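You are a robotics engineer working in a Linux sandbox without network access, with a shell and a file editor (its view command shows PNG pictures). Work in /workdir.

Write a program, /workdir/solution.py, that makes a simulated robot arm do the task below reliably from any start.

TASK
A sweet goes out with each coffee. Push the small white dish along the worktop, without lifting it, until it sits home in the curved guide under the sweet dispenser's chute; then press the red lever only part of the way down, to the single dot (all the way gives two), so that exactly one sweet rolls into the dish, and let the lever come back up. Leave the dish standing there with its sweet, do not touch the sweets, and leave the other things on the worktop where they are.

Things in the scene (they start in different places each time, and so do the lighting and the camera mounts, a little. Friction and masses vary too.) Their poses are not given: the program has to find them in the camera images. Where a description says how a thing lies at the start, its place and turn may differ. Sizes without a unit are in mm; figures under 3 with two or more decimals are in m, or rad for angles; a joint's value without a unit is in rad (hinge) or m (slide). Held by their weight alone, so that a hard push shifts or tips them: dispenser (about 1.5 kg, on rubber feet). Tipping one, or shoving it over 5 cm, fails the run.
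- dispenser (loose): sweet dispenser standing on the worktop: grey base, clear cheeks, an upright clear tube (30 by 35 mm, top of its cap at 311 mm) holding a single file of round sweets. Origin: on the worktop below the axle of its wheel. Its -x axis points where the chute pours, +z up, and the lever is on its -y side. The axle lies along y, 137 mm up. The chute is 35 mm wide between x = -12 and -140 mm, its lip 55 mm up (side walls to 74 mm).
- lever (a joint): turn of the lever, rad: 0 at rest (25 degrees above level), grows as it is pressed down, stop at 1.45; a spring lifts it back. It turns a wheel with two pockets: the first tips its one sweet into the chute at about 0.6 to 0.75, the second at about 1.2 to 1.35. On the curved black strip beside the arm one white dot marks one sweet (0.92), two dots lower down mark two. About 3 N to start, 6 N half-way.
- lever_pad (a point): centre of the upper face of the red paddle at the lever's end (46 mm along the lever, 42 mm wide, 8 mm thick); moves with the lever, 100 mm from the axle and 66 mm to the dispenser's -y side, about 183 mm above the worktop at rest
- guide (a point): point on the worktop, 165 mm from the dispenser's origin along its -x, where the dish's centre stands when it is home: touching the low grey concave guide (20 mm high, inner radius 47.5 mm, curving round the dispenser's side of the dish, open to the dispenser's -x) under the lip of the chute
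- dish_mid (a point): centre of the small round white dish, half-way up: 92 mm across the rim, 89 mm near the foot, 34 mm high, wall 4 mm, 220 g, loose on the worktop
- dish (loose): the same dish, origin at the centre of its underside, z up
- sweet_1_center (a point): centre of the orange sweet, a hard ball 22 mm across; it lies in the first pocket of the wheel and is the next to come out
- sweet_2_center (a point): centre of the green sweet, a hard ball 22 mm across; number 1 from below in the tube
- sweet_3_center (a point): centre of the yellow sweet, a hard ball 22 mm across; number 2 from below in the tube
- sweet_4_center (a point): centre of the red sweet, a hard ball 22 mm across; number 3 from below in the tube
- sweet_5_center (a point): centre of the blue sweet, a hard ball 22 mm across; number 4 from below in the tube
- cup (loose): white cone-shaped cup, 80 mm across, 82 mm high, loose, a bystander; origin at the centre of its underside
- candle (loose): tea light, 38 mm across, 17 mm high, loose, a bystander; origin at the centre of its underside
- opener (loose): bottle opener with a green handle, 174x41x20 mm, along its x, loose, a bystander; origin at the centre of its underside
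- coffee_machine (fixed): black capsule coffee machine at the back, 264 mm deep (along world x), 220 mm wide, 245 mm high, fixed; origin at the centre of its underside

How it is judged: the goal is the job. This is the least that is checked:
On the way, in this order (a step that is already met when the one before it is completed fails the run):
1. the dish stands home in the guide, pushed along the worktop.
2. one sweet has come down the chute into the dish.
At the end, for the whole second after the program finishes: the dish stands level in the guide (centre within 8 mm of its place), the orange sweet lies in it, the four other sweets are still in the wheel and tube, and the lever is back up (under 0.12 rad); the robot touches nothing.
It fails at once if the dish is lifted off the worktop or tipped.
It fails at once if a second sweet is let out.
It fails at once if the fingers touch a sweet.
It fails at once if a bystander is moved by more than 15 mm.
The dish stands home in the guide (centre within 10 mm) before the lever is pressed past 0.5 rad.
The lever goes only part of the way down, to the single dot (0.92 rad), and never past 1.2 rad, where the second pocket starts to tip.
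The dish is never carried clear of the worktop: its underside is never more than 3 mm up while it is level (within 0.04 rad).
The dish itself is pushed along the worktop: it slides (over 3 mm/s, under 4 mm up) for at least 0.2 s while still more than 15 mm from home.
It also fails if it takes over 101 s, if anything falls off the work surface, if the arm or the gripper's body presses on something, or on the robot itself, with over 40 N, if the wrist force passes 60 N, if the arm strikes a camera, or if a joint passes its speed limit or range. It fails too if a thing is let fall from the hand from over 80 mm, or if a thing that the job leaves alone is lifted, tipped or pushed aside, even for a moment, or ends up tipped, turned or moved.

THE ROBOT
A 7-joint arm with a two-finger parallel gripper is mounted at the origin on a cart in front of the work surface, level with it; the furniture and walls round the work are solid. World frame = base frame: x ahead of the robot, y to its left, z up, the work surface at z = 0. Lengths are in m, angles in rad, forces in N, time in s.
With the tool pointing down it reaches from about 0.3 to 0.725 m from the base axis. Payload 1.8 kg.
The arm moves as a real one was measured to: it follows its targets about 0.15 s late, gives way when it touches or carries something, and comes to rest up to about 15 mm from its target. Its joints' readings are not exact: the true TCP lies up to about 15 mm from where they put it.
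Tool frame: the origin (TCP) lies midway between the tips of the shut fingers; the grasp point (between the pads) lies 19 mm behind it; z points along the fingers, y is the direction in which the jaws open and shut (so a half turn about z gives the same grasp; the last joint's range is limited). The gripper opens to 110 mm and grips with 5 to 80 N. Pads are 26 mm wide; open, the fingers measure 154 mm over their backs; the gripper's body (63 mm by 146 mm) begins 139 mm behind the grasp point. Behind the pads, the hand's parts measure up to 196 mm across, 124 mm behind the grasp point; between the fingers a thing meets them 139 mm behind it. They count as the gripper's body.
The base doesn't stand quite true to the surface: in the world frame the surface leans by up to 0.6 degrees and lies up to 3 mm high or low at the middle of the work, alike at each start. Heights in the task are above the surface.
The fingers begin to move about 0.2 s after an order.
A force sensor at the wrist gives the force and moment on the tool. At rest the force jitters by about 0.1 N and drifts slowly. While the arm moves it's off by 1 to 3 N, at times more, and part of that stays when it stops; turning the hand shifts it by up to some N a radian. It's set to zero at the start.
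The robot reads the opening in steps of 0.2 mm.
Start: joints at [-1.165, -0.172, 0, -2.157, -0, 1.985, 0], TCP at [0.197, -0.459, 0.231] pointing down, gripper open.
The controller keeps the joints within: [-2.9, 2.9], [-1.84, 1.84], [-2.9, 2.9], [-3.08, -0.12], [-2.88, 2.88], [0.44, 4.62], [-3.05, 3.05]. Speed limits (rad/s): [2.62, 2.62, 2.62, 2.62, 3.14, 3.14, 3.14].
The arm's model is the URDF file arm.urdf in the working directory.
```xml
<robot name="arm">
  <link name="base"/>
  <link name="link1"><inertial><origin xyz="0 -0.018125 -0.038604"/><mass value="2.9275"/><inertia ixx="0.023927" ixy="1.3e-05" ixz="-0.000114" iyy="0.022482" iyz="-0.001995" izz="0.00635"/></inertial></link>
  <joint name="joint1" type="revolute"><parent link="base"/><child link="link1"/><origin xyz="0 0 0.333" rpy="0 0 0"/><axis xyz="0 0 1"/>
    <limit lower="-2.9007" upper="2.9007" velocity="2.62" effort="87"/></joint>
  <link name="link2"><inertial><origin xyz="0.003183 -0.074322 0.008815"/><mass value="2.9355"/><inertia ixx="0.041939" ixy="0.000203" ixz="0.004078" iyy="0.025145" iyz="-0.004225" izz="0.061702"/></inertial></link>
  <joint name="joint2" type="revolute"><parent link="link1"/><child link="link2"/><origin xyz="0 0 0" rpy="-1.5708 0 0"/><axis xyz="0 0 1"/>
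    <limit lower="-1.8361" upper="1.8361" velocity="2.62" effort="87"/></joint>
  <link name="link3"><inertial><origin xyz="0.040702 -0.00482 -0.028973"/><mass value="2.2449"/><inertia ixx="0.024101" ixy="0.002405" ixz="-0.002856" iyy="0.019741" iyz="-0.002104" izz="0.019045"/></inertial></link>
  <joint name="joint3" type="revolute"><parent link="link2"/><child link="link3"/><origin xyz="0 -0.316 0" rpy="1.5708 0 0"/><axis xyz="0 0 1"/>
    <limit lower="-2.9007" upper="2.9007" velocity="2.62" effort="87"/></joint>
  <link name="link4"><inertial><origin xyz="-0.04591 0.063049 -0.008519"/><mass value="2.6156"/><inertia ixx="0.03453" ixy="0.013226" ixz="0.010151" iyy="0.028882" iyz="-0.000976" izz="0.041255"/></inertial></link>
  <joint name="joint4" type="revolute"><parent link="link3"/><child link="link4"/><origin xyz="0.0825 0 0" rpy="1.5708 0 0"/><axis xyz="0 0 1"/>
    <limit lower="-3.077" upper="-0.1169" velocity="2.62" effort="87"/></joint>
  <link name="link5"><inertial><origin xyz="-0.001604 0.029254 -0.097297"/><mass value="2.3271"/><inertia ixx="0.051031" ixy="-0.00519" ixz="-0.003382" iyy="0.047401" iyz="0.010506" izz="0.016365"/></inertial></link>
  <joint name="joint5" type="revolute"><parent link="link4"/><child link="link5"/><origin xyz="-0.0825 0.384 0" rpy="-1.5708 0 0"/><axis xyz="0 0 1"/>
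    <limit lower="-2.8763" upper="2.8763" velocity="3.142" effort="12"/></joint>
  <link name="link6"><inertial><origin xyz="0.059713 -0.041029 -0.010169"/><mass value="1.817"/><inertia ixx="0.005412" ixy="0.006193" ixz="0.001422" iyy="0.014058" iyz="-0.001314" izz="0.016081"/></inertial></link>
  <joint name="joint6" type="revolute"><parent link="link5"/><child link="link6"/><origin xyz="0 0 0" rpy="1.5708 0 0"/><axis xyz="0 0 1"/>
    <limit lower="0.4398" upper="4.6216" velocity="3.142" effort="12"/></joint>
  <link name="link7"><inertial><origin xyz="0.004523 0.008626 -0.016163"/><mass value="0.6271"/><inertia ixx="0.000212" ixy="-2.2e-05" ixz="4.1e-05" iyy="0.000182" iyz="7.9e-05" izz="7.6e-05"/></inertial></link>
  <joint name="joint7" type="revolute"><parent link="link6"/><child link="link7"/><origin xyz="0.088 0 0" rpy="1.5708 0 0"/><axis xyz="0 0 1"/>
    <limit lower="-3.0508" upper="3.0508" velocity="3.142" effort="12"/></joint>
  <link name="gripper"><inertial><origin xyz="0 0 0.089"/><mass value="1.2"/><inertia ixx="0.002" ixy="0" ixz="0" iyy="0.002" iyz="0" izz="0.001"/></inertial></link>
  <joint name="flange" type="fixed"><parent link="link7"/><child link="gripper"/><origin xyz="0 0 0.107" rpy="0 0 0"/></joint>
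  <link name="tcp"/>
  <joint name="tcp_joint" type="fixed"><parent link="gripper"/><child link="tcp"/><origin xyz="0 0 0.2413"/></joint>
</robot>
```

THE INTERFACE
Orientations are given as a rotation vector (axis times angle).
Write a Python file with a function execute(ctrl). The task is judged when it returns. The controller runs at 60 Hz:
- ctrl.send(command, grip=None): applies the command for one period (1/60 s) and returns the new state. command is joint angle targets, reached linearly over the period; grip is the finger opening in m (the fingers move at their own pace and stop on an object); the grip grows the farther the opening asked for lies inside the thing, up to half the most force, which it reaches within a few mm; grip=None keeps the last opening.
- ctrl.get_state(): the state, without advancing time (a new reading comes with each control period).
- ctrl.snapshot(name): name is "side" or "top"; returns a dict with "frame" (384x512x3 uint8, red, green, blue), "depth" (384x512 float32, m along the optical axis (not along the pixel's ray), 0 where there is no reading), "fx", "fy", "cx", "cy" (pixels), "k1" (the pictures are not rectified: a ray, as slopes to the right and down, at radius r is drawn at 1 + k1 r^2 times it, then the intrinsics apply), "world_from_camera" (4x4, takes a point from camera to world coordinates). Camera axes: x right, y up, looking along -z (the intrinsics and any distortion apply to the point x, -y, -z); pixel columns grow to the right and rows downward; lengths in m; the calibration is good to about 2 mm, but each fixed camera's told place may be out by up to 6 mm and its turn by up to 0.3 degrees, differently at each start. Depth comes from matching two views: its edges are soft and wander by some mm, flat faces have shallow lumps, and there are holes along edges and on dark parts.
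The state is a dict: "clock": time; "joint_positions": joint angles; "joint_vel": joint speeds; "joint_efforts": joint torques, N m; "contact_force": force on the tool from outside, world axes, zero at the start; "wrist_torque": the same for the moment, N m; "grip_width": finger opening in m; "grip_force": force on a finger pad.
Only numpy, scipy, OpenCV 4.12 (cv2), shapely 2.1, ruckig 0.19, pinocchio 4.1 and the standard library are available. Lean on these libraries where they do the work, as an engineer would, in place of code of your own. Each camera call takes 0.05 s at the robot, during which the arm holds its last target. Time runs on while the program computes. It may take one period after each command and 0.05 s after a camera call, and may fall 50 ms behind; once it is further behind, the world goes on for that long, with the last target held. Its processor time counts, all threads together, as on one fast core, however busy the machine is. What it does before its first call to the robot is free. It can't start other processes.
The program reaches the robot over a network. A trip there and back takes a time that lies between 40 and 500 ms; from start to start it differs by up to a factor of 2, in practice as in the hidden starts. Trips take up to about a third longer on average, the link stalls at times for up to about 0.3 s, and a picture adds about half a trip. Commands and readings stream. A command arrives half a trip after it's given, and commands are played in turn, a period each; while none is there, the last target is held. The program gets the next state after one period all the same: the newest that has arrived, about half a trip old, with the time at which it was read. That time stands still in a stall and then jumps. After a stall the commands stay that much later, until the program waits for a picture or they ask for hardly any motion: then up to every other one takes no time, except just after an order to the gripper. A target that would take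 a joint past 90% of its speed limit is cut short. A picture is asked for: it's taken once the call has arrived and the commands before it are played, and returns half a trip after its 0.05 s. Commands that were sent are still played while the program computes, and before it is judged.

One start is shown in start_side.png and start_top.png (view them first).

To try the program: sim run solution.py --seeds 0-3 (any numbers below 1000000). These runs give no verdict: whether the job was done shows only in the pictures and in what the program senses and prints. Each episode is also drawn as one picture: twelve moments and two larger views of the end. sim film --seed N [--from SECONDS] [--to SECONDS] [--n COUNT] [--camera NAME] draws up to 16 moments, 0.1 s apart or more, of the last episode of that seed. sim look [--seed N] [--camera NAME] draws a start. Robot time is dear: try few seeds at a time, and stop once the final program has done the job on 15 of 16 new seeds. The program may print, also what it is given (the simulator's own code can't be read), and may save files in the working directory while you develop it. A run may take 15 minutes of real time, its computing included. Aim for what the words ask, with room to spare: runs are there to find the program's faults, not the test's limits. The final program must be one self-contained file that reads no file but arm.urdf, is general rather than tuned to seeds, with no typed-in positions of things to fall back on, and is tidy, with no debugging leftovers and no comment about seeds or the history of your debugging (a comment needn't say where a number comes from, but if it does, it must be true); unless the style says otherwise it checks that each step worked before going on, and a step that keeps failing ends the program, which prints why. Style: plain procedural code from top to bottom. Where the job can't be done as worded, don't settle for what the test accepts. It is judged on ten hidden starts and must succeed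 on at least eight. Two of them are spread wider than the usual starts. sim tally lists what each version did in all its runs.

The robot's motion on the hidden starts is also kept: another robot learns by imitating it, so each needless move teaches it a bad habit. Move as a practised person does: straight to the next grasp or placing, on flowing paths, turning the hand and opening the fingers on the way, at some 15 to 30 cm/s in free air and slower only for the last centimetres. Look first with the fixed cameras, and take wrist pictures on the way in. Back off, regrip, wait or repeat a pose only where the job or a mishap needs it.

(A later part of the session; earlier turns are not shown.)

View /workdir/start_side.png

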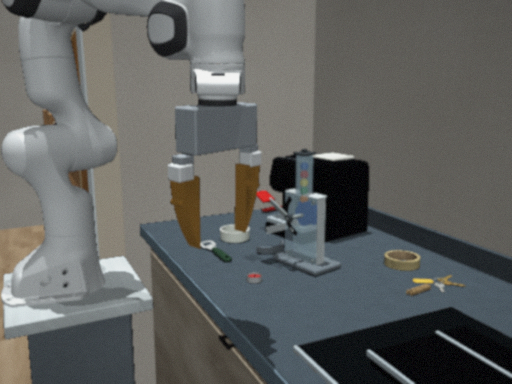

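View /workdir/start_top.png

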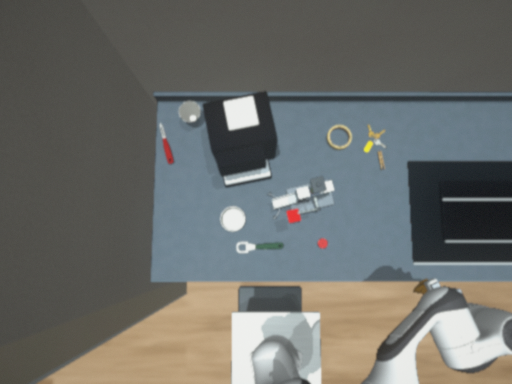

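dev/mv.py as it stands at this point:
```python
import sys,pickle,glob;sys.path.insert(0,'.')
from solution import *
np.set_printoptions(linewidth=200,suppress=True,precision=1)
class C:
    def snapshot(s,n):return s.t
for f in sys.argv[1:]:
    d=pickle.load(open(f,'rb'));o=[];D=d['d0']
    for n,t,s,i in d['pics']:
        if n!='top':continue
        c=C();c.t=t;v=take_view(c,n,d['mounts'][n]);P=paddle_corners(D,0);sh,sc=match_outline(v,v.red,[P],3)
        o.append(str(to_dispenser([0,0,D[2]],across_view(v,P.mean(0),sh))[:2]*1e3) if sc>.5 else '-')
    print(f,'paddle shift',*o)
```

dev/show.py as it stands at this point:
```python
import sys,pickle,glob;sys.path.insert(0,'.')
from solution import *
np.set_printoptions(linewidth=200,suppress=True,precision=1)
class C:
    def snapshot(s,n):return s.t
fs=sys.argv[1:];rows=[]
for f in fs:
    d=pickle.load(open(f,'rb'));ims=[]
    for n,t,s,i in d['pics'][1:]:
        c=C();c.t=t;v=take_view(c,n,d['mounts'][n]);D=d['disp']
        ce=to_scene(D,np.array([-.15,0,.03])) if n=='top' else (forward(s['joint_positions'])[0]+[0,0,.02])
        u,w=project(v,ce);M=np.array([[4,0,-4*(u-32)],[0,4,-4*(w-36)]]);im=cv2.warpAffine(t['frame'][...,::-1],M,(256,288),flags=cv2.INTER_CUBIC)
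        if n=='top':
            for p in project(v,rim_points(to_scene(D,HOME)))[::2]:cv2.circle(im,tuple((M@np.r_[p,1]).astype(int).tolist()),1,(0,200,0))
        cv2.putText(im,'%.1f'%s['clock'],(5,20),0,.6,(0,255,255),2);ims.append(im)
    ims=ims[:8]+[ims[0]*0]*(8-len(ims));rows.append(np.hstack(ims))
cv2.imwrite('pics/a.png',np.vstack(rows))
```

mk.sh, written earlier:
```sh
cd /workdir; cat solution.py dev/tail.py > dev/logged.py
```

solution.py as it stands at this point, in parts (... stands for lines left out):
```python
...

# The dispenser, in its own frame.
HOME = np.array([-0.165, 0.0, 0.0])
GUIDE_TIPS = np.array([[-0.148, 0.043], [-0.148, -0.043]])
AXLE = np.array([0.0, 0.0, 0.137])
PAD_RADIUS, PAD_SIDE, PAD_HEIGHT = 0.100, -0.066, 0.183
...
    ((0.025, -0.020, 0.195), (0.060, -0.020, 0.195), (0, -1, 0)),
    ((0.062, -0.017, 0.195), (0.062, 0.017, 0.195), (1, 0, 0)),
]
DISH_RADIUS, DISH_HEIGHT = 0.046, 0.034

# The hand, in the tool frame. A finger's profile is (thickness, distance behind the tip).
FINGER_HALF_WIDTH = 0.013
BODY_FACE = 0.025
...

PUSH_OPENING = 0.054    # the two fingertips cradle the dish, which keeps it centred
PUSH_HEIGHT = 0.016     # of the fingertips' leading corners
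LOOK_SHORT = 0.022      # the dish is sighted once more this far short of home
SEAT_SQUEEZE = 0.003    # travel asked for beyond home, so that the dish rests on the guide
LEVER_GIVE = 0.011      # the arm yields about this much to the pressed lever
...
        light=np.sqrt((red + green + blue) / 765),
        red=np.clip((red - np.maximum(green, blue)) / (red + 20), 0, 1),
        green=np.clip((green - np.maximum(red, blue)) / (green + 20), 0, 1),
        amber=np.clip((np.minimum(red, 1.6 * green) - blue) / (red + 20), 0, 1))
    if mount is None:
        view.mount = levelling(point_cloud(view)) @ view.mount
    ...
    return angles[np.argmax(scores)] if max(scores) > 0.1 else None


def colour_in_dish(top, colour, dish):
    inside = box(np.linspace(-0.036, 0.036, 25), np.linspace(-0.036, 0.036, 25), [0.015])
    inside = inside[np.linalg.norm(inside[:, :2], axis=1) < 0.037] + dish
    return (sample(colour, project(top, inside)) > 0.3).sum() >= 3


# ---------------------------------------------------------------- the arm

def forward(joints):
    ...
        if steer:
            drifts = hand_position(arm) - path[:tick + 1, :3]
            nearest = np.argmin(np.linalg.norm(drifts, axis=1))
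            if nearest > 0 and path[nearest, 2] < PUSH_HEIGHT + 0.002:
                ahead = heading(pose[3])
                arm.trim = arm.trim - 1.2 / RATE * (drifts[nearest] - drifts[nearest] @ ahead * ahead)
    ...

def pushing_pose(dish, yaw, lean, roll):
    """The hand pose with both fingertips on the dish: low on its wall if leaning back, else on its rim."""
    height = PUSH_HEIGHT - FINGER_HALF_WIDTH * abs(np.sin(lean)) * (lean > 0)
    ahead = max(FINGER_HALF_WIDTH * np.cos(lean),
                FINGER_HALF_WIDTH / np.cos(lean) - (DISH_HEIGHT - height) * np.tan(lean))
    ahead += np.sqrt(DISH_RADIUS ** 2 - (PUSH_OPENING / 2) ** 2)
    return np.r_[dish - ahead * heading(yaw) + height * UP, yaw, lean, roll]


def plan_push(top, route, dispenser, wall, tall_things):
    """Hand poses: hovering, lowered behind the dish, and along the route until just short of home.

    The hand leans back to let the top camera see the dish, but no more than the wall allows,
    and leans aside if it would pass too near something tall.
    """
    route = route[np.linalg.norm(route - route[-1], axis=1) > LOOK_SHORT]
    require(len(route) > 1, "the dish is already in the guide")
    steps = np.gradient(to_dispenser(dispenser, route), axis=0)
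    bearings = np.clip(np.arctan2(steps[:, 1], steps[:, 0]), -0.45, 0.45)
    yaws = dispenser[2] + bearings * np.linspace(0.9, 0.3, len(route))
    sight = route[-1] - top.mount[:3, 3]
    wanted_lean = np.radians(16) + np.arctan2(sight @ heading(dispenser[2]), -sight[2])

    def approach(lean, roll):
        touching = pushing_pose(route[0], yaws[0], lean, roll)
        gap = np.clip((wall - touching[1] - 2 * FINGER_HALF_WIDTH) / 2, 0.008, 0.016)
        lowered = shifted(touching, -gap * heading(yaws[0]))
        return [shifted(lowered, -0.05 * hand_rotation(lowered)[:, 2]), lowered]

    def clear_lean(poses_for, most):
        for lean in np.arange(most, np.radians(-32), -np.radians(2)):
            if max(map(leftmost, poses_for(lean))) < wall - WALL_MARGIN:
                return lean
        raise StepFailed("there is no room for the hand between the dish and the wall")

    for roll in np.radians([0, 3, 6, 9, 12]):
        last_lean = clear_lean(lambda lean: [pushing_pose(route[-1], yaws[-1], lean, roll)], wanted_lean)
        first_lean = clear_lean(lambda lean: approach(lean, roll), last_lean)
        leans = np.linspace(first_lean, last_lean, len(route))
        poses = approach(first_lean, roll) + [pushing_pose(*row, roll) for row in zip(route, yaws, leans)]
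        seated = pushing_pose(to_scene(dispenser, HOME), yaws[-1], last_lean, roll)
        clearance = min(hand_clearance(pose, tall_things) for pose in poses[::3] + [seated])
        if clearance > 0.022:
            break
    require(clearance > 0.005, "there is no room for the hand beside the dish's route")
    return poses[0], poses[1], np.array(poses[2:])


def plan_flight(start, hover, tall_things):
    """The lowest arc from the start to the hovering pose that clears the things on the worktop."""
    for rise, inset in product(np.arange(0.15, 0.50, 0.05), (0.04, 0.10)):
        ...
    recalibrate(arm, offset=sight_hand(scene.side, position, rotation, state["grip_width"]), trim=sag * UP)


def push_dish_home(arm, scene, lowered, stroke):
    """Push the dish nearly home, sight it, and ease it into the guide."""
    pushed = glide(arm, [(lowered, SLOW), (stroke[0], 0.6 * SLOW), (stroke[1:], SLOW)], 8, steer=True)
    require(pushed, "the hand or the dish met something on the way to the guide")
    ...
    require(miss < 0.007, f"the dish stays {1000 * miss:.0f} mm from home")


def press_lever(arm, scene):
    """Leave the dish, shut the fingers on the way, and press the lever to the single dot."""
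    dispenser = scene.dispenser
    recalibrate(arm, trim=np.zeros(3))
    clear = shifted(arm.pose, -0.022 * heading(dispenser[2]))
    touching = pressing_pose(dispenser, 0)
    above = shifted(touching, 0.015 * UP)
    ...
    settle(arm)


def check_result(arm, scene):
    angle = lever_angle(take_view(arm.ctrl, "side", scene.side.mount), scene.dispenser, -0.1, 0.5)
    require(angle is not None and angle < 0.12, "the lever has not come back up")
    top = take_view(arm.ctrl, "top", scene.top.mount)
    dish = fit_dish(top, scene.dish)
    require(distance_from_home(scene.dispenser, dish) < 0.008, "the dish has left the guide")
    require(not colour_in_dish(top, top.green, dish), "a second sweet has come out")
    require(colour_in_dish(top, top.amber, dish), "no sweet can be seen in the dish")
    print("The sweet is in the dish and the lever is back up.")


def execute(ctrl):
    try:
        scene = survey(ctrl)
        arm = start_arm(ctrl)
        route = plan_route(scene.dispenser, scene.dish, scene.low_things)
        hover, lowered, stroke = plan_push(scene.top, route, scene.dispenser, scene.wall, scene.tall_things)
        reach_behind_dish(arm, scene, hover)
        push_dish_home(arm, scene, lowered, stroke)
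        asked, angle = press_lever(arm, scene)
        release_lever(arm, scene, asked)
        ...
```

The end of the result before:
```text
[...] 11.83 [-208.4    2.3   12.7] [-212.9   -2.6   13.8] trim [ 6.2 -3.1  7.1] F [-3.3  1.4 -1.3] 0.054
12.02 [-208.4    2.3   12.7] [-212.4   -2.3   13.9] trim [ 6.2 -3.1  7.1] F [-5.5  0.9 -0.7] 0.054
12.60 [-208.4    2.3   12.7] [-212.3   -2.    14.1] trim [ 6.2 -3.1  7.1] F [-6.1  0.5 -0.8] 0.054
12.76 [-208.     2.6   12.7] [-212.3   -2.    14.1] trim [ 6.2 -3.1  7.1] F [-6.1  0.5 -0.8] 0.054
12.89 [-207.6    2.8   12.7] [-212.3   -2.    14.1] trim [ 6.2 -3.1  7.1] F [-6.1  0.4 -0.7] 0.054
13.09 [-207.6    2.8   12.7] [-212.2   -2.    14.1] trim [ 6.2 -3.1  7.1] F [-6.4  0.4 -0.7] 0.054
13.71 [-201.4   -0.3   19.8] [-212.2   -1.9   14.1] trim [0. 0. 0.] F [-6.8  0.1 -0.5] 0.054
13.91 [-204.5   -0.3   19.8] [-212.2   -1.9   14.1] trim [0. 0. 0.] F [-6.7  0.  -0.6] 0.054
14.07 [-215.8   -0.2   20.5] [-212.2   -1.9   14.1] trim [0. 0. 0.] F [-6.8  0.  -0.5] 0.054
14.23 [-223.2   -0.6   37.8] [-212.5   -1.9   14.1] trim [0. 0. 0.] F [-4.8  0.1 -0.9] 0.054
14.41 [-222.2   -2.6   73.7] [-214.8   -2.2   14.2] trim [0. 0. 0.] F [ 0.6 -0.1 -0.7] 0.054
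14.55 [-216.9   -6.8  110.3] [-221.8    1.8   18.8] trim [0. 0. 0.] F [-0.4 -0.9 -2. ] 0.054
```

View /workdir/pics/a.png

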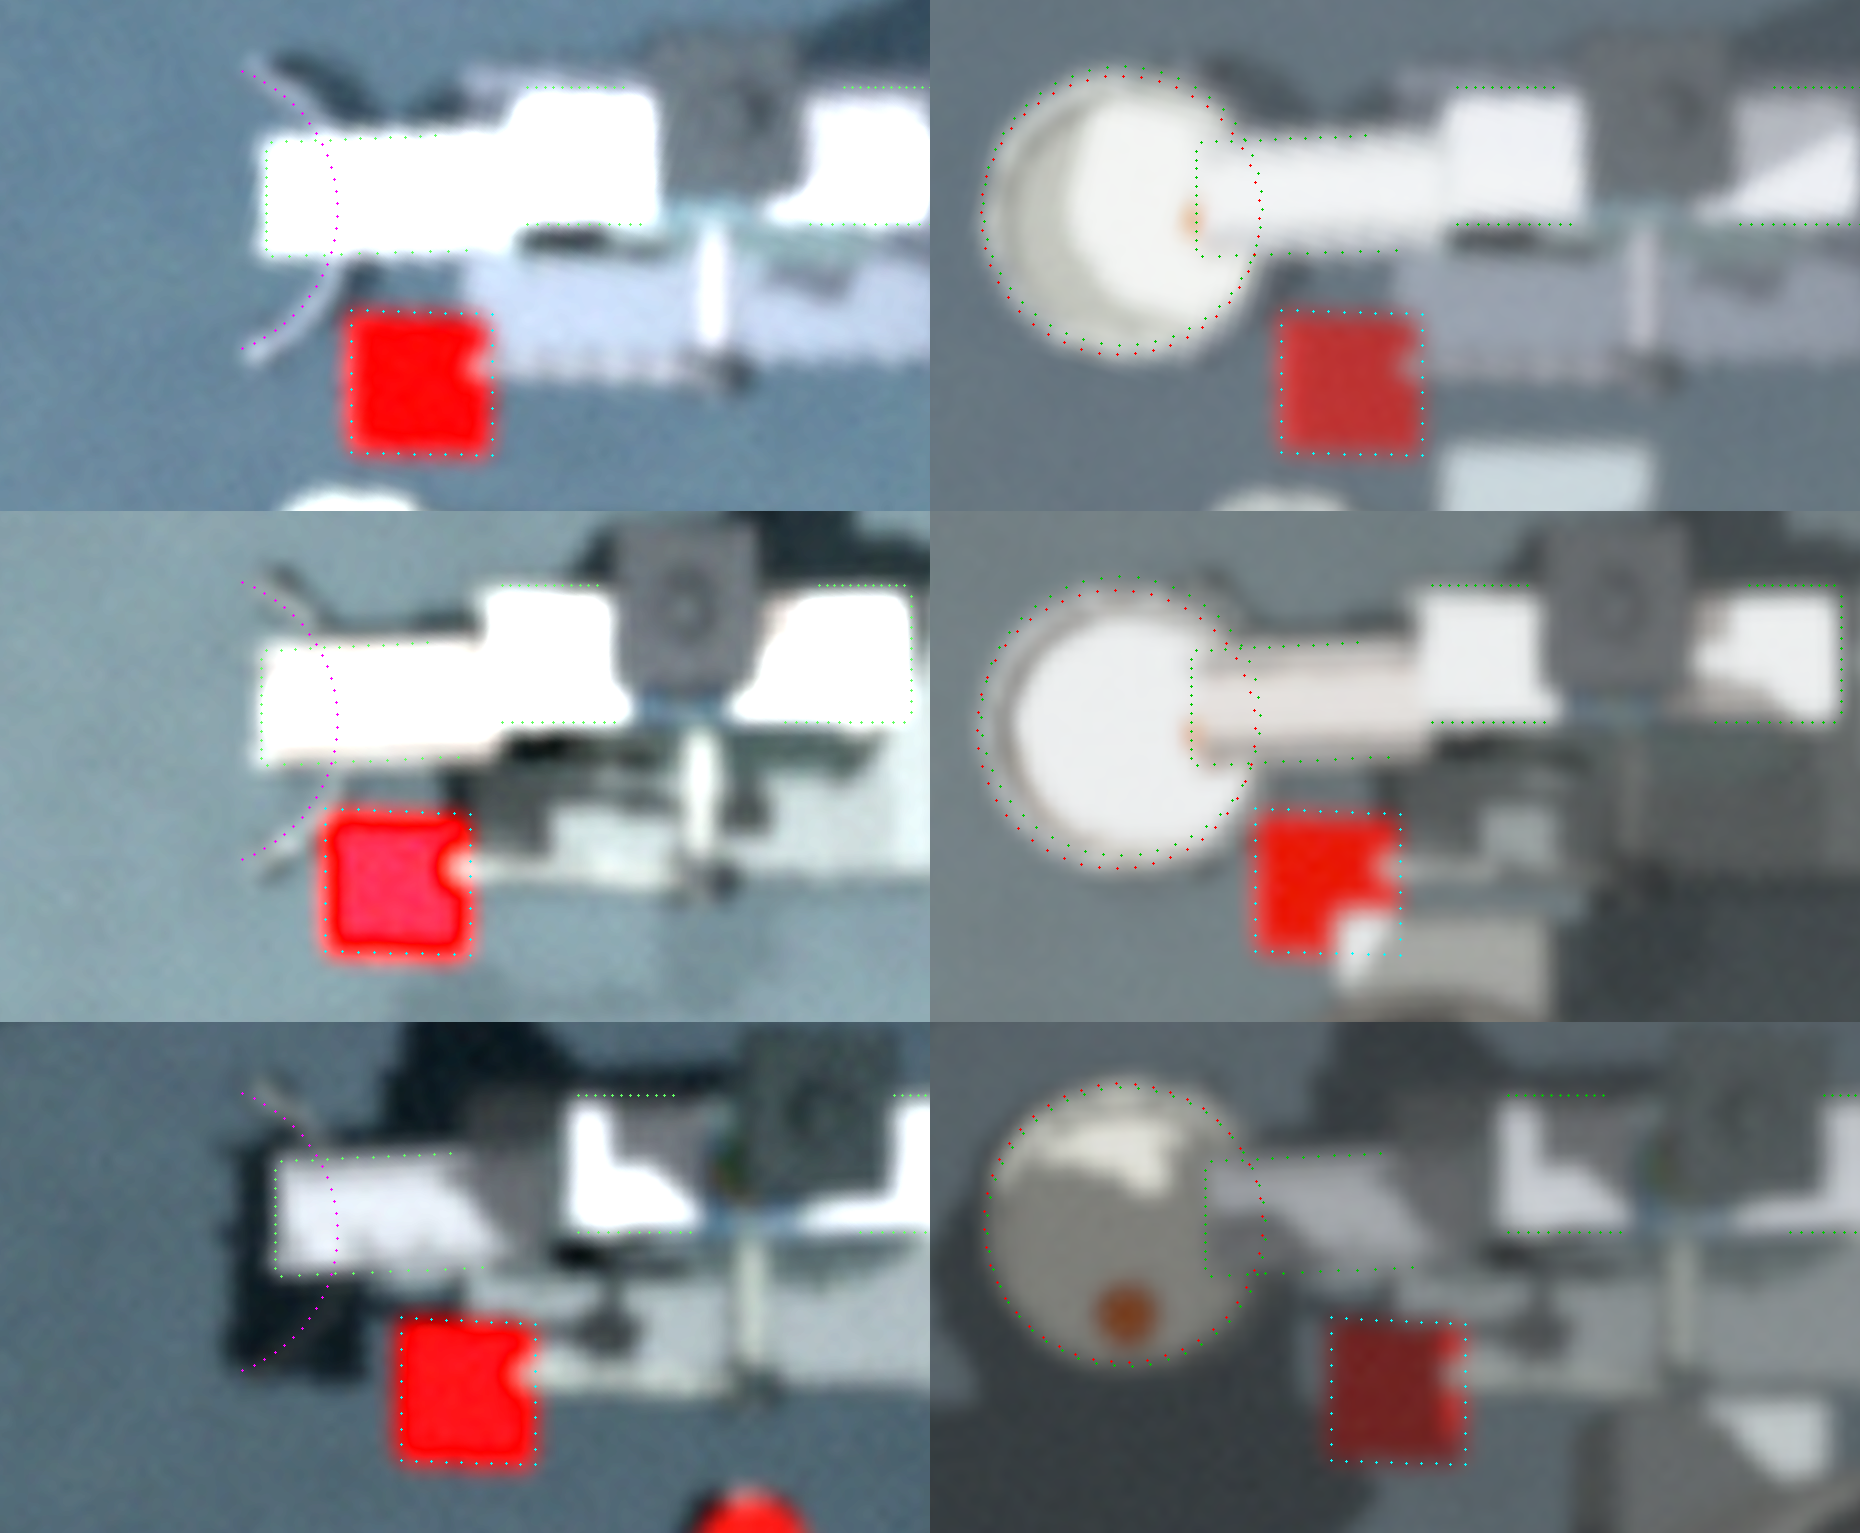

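```bash
cd /workdir; python - <<'E'
s=open('solution.py').read()
def rep(a,b):
    global s
    assert s.count(a)==1,a
    s=s.replace(a,b)
a=s.index('def plan_push(');b=s.index('def plan_flight(')
s=s[:a]+'''def plan_push(top, route, dispenser, wall, tall_things):
    """Hand poses: hovering, lowered behind the dish, and one for each point of the route.

    The hand leans back to let the top camera see the dish, but no more than the wall allows,
    and leans aside if it would pass too near something tall.
    """
    steps = np.gradient(to_dispenser(dispenser, route), axis=0)
    bearings = np.clip(np.arctan2(steps[:, 1], steps[:, 0]), -0.45, 0.45)
    yaws = dispenser[2] + bearings * np.linspace(0.9, 0.5, len(route))
    sight = route[-1] - top.mount[:3, 3]
    wanted_lean = np.radians(16) + np.arctan2(sight @ heading(dispenser[2]), -sight[2])

    def approach(lean, roll):
        touching = pushing_pose(route[0], yaws[0], lean, roll)
        gap = np.clip((wall - touching[1] - 2 * FINGER_HALF_WIDTH) / 2, 0.008, 0.016)
        lowered = shifted(touching, -gap * heading(yaws[0]))
        return [shifted(lowered, -0.05 * hand_rotation(lowered)[:, 2]), lowered]

    def clear_lean(poses_for, most):
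        for lean in np.arange(most, np.radians(-32), -np.radians(2)):
            if max(map(leftmost, poses_for(lean))) < wall - WALL_MARGIN:
                return lean
        raise StepFailed("there is no room for the hand between the dish and the wall")

    for roll in np.radians([0, 3, 6, 9, 12]):
        last_lean = clear_lean(lambda lean: [pushing_pose(route[-1], yaws[-1], lean, roll)], wanted_lean)
        first_lean = clear_lean(lambda lean: approach(lean, roll), last_lean)
        hover, lowered = approach(first_lean, roll)
        leans = np.linspace(first_lean, last_lean, len(route))
        stroke = np.array([pushing_pose(*row, roll) for row in zip(route, yaws, leans)])
        clearance = min(hand_clearance(pose, tall_things) for pose in [hover, lowered, *stroke[::-3]])
        if clearance > 0.022:
            break
    require(clearance > 0.005, "there is no room for the hand beside the dish's route")
    return hover, lowered, stroke


'''+s[b:]
a=s.index('def push_dish_home(');b=s.index('def press_lever(')
s=s[:a]+'''def push_dish(arm, scene, lowered, stroke):
    """Push the dish to just short of home and sight it there, which also places the hand."""
    stroke = stroke[np.linalg.norm((stroke - stroke[-1])[:, :3], axis=1) > LOOK_SHORT]
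    require(len(stroke) > 1, "the dish is already at the guide")
    pushed = glide(arm, [(lowered, SLOW), (stroke[0], 0.6 * SLOW), (stroke[1:], SLOW)], 8, steer=True)
    require(pushed, "the hand or the dish met something on the way to the guide")
    settle(arm)
    top = take_view(arm.ctrl, "top", scene.top.mount)
    position = hand_position(arm)
    expected = position - pushing_pose(np.zeros(3), *arm.pose[3:])[:3]
    scene.dish = fit_dish(top, expected)
    recalibrate(arm, offset=arm.offset + (scene.dish - expected) * [1, 1, 0],
                trim=arm.trim + arm.pose[:3] - position)


def seat_dish(arm, scene, seated):
    """Ease the dish into the guide and check it. If it has stuck short, nudge it towards home."""
    goal = shifted(seated, SEAT_SQUEEZE * heading(scene.dispenser[2]))
    for _ in range(3):
        glide(arm, [(goal, CREEP)], 4, steer=True)
        settle(arm)
        top = take_view(arm.ctrl, "top", scene.top.mount)
        home = to_scene(scene.dispenser, HOME)
        dispenser = fit_dispenser(top, scene.dispenser)
        if distance_from_home(dispenser, home) > 0.003:
            scene.dispenser, home = dispenser, to_scene(dispenser, HOME)
        scene.dish = fit_dish(top, home)
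        miss = distance_from_home(scene.dispenser, scene.dish)
        if miss < 0.0055:
            break
        goal[:2] = (hand_position(arm) + (home - scene.dish) * (1 + 0.005 / miss))[:2]
    require(miss < 0.007, f"the dish stays {1000 * miss:.0f} mm from home")
    print(f"The dish is home, {1000 * miss:.1f} mm from its place.")


'''+s[b:]
rep("        push_dish_home(arm, scene, lowered, stroke)\n","        push_dish(arm, scene, lowered, stroke)\n        seat_dish(arm, scene, stroke[-1])\n")
rep("LOOK_SHORT = 0.022 ","LOOK_SHORT = 0.018 ")
rep("    height = PUSH_HEIGHT - FINGER_HALF_WIDTH * abs(np.sin(lean)) * (lean > 0)\n","    height = PUSH_HEIGHT - FINGER_HALF_WIDTH * max(np.sin(lean), 0) + PUSH_OPENING / 4 * np.sin(roll)\n")
rep("clear = shifted(arm.pose, -0.022 * heading(dispenser[2]))","clear = np.r_[hand_position(arm) - 0.020 * heading(dispenser[2]), arm.pose[3:]]")
rep("path[nearest, 2] < PUSH_HEIGHT + 0.002","path[nearest, 2] < PUSH_HEIGHT + 0.003")
rep("GUIDE_TIPS = np.array([[-0.148, 0.043], [-0.148, -0.043]])","GUIDE_TIPS = np.array([[-0.146, 0.044], [-0.146, -0.044]])")
rep("DISH_RADIUS, DISH_HEIGHT = 0.046, 0.034\n","DISH_RADIUS, DISH_HEIGHT = 0.046, 0.034\nSWEET_SIZE = 0.022\n")
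rep('''        amber=np.clip''','''        blue=np.clip((blue - np.maximum(red, green)) / (blue + 20), 0, 1),
        amber=np.clip''')
a=s.index('def colour_in_dish(');b=s.index('# ---------------------------------------------------------------- the arm')
s=s[:a]+'''def column_height(side, dispenser):
    """The height of the blue sweet, which tops the file in the tube."""
    heights = np.arange(0.20, 0.285, 0.002)
    patch = box([0], np.linspace(-0.006, 0.006, 5), np.linspace(-0.008, 0.008, 5))
    points = to_scene(dispenser, patch + heights[:, None, None] * UP)
    return heights[sample(side.blue, project(side, points)).mean(1).argmax()]


def sweet_in_dish(top, dish):
    """Whether something orange shows in the dish. The chute's lip can hide all but a sliver of it."""
    inside = box(np.linspace(-0.036, 0.036, 37), np.linspace(-0.036, 0.036, 37), [0.015])
    inside = inside[np.linalg.norm(inside[:, :2], axis=1) < 0.037] + dish
    amber = sample(top.amber, project(top, inside))
    return amber.max() > np.median(amber) + 0.1


'''+s[b:]
a=s.index('def check_result(');b=s.index('def execute(')
s=s[:a]+'''def check_result(arm, scene):
    side = take_view(arm.ctrl, "side", scene.side.mount)
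    angle = lever_angle(side, scene.dispenser, -0.1, 0.5)
    require(angle is not None and angle < 0.12, "the lever has not come back up")
    drop = column_height(scene.side, scene.dispenser) - column_height(side, scene.dispenser)
    require(drop > 0.5 * SWEET_SIZE, "no sweet has left the dispenser")
    require(drop < 1.5 * SWEET_SIZE, "more than one sweet seems to have left the dispenser")
    top = take_view(arm.ctrl, "top", scene.top.mount)
    dish = fit_dish(top, scene.dish)
    require(distance_from_home(scene.dispenser, dish) < 0.008, "the dish has left the guide")
    require(sweet_in_dish(top, dish), "one sweet came out, but it cannot be seen in the dish")
    print("One sweet is in the dish and the lever is back up.")


'''+s[b:]
open('solution.py','w').write(s)
E
cat > dev/fin.py <<'E'
import sys,pickle,glob;sys.path.insert(0,'.')
from solution import *
class C:
    def snapshot(s,n):return s.t
for f in sys.argv[1:]:
    d=pickle.load(open(f,'rb'));o=[]
    for n,t,s,i in d['pics']:
        c=C();c.t=t;v=take_view(c,n,d['mounts'][n])
        if n=='side':o.append(round(column_height(v,d['disp'])*1000))
        elif i:o.append(bool(sweet_in_dish(v,fit_dish(v,d['dish']))))
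    print(f,o)
E
python dev/fin.py data/run_* old/run_2188[89]*;  OMP_NUM_THREADS=1 python dev/off.py | cut -c1-150 | awk '{print $1,$(NF-8),$(NF-7),$(NF-6),$(NF-5),$(NF-4),$(NF-3)}' | paste - - - -;  mv data/run_* old/; sh dev/mk.sh; sim run dev/logged.py --seeds 70,51,55,63,15,23 | grep -v drawn; python dev/mv.py data/run_*;python dev/show.py data/run_*
```

View /workdir/pics/a.png

```text
data/run_219370196.pkl [264, False, False, 234, 240, True]
data/run_219375559.pkl [266, False, False, 236, 242, True]
data/run_219377189.pkl [266, False, False, 236, 246, True]
s0 wallgap 30 q7 2.25 q4 -2.70	s1 wallgap 29 q7 2.17 q4 -2.78	s2 wallgap 33 q7 2.27 q4 -2.63	s3 wallgap 33 q7 2.11 q4 -2.74
s4 wallgap 72 q7 2.39 q4 -2.49	s9 wallgap 184 q7 2.47 q4 -2.97	s11 wallgap 30 q7 2.47 q4 -2.50	s15 wallgap 119 q7 2.39 q4 -2.71
s20 wallgap 66 q7 2.40 q4 -2.76	s23 wallgap 31 q7 2.24 q4 -2.70	s25 wallgap 44 q7 2.27 q4 -2.70	s26 wallgap 104 q7 2.21 q4 -2.82
s51 wallgap 28 q7 2.27 q4 -2.50	s55 wallgap 30 q7 2.33 q4 -2.69	s70 wallgap 39 q7 2.14 q4 -2.81	s72 wallgap 50 q7 2.52 q4 -2.59
seed 70: ran (19.77 s, 0.16 s of it while the program computed)
  peaks (forces smoothed over 0.04 s; joint_speed as a share of its limit): {'wrist_N': 7.16, 'joint_speed': 0.46}
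  printed:
    disp [507.   38.8 -73.7] dish [-164.   -28.8    0. ]
    ang [-64.5  -1.    0. ] [-73.6  13.    0. ]
      5.1 offset [-10.7   0.7  -7.8]
      8.8 dish [-35.4   1.7] vs guess [-6.5  1.3] z 12.3 trim [-3.5 -1.   5. ] F [ 0.   0.5 -0.3] home moved [0. 0.]
     11.3 dish [-1.6 -0.5] vs guess [-1.6 -0.5] z 12.4 trim [-3.2 -7.5  7.4] F [ 0.1  1.8 -1. ] home moved [0. 0.]
    The dish is home, 1.6 mm from its place.
     16.3 lever 0.9300000000000004 tcp [-91.7 -69.5  94.5] F [-1.   2.3  6. ]
    The lever went down to 0.93 rad.
     18.0 lever 0.00999999999999994 tcp [ -46.7 -177.5  258.3] F [ 0.2 -0.  -0.1]
     18.4 dish [-1.2  0.1] vs guess [0.4 0.6] z 257.5 trim [0. 0. 0.] F [0.1 0.  0.1] home moved [0. 0.]
    One sweet is in the dish and the lever is back up.
    /workdir/data/run_219586332.pkl
seed 51: ran (20.62 s, 0.19 s of it while the program computed)
  peaks (forces smoothed over 0.04 s; joint_speed as a share of its limit): {'wrist_N': 6.93, 'joint_speed': 0.33}
  printed:
    disp [525.8  49.3 -90.4] dish [-134.    18.8    0. ]
    ang [-97.8  -7.5   0. ] [-91.4  10.5   0. ]
      5.8 offset [-12.7   2.7 -15.2]
      9.2 dish [-28.5   3.7] vs guess [-1.9  1.6] z 14.6 trim [-4.1  0.2  7.7] F [ 0.3  0.4 -0.4] home moved [-0. -0.]
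     11.7 dish [ 1.  -1.4] vs guess [ 1.  -1.4] z 14.0 trim [-5.  -7.9  7.5] F [ 0.1  1.7 -0.5] home moved [-0. -0.]
    The dish is home, 1.7 mm from its place.
     16.8 lever 0.8800000000000003 tcp [-90.5 -68.6  95.2] F [-0.7  2.4  6. ]
    The lever went down to 0.88 rad.
     18.6 lever 0.00999999999999994 tcp [ -47.  -177.8  258.2] F [0.2 0.3 0.2]
     19.1 dish [-1.1 -1.9] vs guess [-2.  -0.5] z 257.5 trim [0. 0. 0.] F [-0.   0.2  0.3] home moved [-0. -0.]
    One sweet is in the dish and the lever is back up.
    /workdir/data/run_219588687.pkl
seed 55: ran (18.77 s, 0.12 s of it while the program computed)
  peaks (forces smoothed over 0.04 s; joint_speed as a share of its limit): {'wrist_N': 7.64, 'joint_speed': 0.4}
  printed:
    disp [483.1 -37.4 -90.3] dish [-147.9   -4.     0. ]
    ang [-88.9   8.3   0. ] [-89.5  14.3   0. ]
      5.0 offset [-13.3   2.3  -9.4]
      8.4 dish [-22.   -4.9] vs guess [-1.6 -3.8] z 13.9 trim [2.2 0.  5.8] F [-0.1  0.1 -0.3] home moved [0. 0.]
     10.5 dish [-1.8 -1.1] vs guess [-1.8 -1.1] z 13.3 trim [2.8 0.1 4.9] F [-0.5  1.7  0.6] home moved [0. 0.]
    The dish is home, 2.1 mm from its place.
     15.4 lever 0.9400000000000004 tcp [-91.1 -69.1  94.9] F [-0.7  2.8  6.1]
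    The lever went down to 0.94 rad.
     17.0 lever 0.00999999999999994 tcp [ -46.9 -177.9  258.7] F [-0.  -0.1  0.1]
     17.4 dish [-1.6 -1.1] vs guess [ 0.2 -0. ] z 257.1 trim [0. 0. 0.] F [-0.1  0.   0. ] home moved [0. 0.]
    One sweet is in the dish and the lever is back up.
    /workdir/data/run_219585685.pkl
seed 63: ran (19.85 s, 0.23 s of it while the program computed)
  peaks (forces smoothed over 0.04 s; joint_speed as a share of its limit): {'wrist_N': 7.45, 'joint_speed': 0.33}
  printed:
    disp [505.7  56.8 -83.3] dish [-145.5   -6.4    0. ]
    ang [-81.  -15.2   0. ] [-82.   10.8   0. ]
      5.4 offset [-13.6 -10.7  -6.3]
      9.0 dish [-30.3  -4. ] vs guess [-1.8 -1.9] z 13.8 trim [-6.  -0.9  7.5] F [ 0.   0.6 -0.8] home moved [-0. -0.]
     11.3 dish [-0.4 -1.3] vs guess [-0.4 -1.3] z 13.4 trim [-3.4 -9.   8.2] F [-0.2  1.3 -1. ] home moved [-0. -0.]
    The dish is home, 1.4 mm from its place.
     16.3 lever 0.9700000000000004 tcp [-90.7 -69.1  94.8] F [-1.   1.7  6.2]
    The lever went down to 0.97 rad.
     18.0 lever 0.00999999999999994 tcp [ -47.1 -176.9  258.5] F [ 0.1  0.2 -0.1]
     18.4 dish [-1.1 -1.5] vs guess [-0.7 -0.1] z 257.6 trim [0. 0. 0.] F [ 0.2  0.1 -0.1] home moved [-0. -0.]
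    One sweet is in the dish and the lever is back up.
    /workdir/data/run_219589879.pkl
seed 15: ran (18.17 s, 0.14 s of it while the program computed)
  peaks (forces smoothed over 0.04 s; joint_speed as a share of its limit): {'wrist_N': 7.17, 'joint_speed': 0.41}
  printed:
    disp [ 504.2 -155.3  -94.5] dish [-112.5  -12.8    0. ]
    ang [-88.4  17.4   6. ] [-94.8  17.4   6. ]
      4.7 offset [ -6.1   5.4 -10.5]
      7.8 dish [-17.9  -3.8] vs guess [ 0.  -4.1] z 13.4 trim [2.3 0.1 5.2] F [ 0.2  0.  -0.2] home moved [ 0. -0.]
      9.8 dish [-0.1 -1.8] vs guess [-0.1 -1.8] z 13.6 trim [1.9 1.6 5.3] F [-0.2  0.5 -0.2] home moved [ 0. -0.]
    The dish is home, 1.8 mm from its place.
     14.6 lever 0.9200000000000004 tcp [-91.2 -69.4  94.6] F [0.1 2.6 5.8]
    The lever went down to 0.92 rad.
     16.3 lever -5.551115123125783e-17 tcp [ -46.6 -177.9  258.4] F [0.5 0.1 0. ]
     16.7 dish [-0.1 -1.8] vs guess [-0.  0.] z 257.5 trim [0. 0. 0.] F [ 0.1 -0.2  0. ] home moved [ 0. -0.]
    One sweet is in the dish and the lever is back up.
    /workdir/data/run_219611990.pkl
seed 23: ran (19.42 s, 0.13 s of it while the program computed)
  peaks (forces smoothed over 0.04 s; joint_speed as a share of its limit): {'wrist_N': 7.6, 'joint_speed': 0.35}
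  printed:
    disp [558.6  25.  -93.8] dish [-124.4  -41.7    0. ]
    ang [-76.5  -1.1   0. ] [-93.8  10.9   0. ]
      5.2 offset [-6.8 -3.8 -8.4]
      8.6 dish [-26.7  -4.6] vs guess [-1.   1.1] z 14.5 trim [-3.1  0.2  3.6] F [ 0.3  0.4 -0.2] home moved [ 0. -0.]
     10.9 dish [-1. -2.] vs guess [-1. -2.] z 13.8 trim [ 1.6 -4.3  3. ] F [-0.3  0.6  0.4] home moved [ 0. -0.]
    The dish is home, 2.2 mm from its place.
     15.7 lever 0.9500000000000004 tcp [-89.4 -67.7  95.3] F [-0.5  0.9  6.5]
    The lever went down to 0.95 rad.
     17.5 lever 0.00999999999999994 tcp [ -45.9 -179.7  257.6] F [-0.  -0.5 -0.3]
     17.9 dish [-2.2 -1.6] vs guess [-1.2  0.3] z 257.2 trim [0. 0. 0.] F [ 0.1 -0.4  0. ] home moved [ 0. -0.]
    One sweet is in the dish and the lever is back up.
    /workdir/data/run_219611364.pkl
6 run
data/run_219585685.pkl paddle shift [ 0.2 -0.6] [ 0.2 -0.6] [ 0.2 -0.4] [ 0.4 -0.6]
data/run_219586332.pkl paddle shift [ 0.4 -0.1] [1.  0.6] [0.9 0.4] [ 0.4 -0.1]
data/run_219588687.pkl paddle shift [ 0.8 -0.4] [0.8 0.2] [ 0.8 -0.2] [0.8 0. ]
data/run_219589879.pkl paddle shift [ 0.6 -0.3] [ 0.6 -0.3] [ 0.6 -0.3] [0.5 0.8]
data/run_219611364.pkl paddle shift [ 0.7 -0.4] [ 1.2 -2.2] [ 1.2 -1.6] [-0.   0.4]
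data/run_219611990.pkl paddle shift [ 0.6 -0.4] [ 0.4 -0.4] [ 0.6 -0.4] [ 0.8 -0.4]
Traceback (most recent call last):
  File "/workdir/dev/fin.py", line 10, in <module>
    elif i:o.append(bool(sweet_in_dish(v,fit_dish(v,d['dish']))))
                                         ~~~~~~~~^^^^^^^^^^^^^
  File "/workdir/solution.py", line 304, in fit_dish
    require(score > 0.12, "the dish's rim cannot be made out")
    ~~~~~~~^^^^^^^^^^^^^^^^^^^^^^^^^^^^^^^^^^^^^^^^^^^^^^^^^^^
  File "/workdir/solution.py", line 79, in require
    raise StepFailed(reason)
solution.StepFailed: the dish's rim cannot be made out
```

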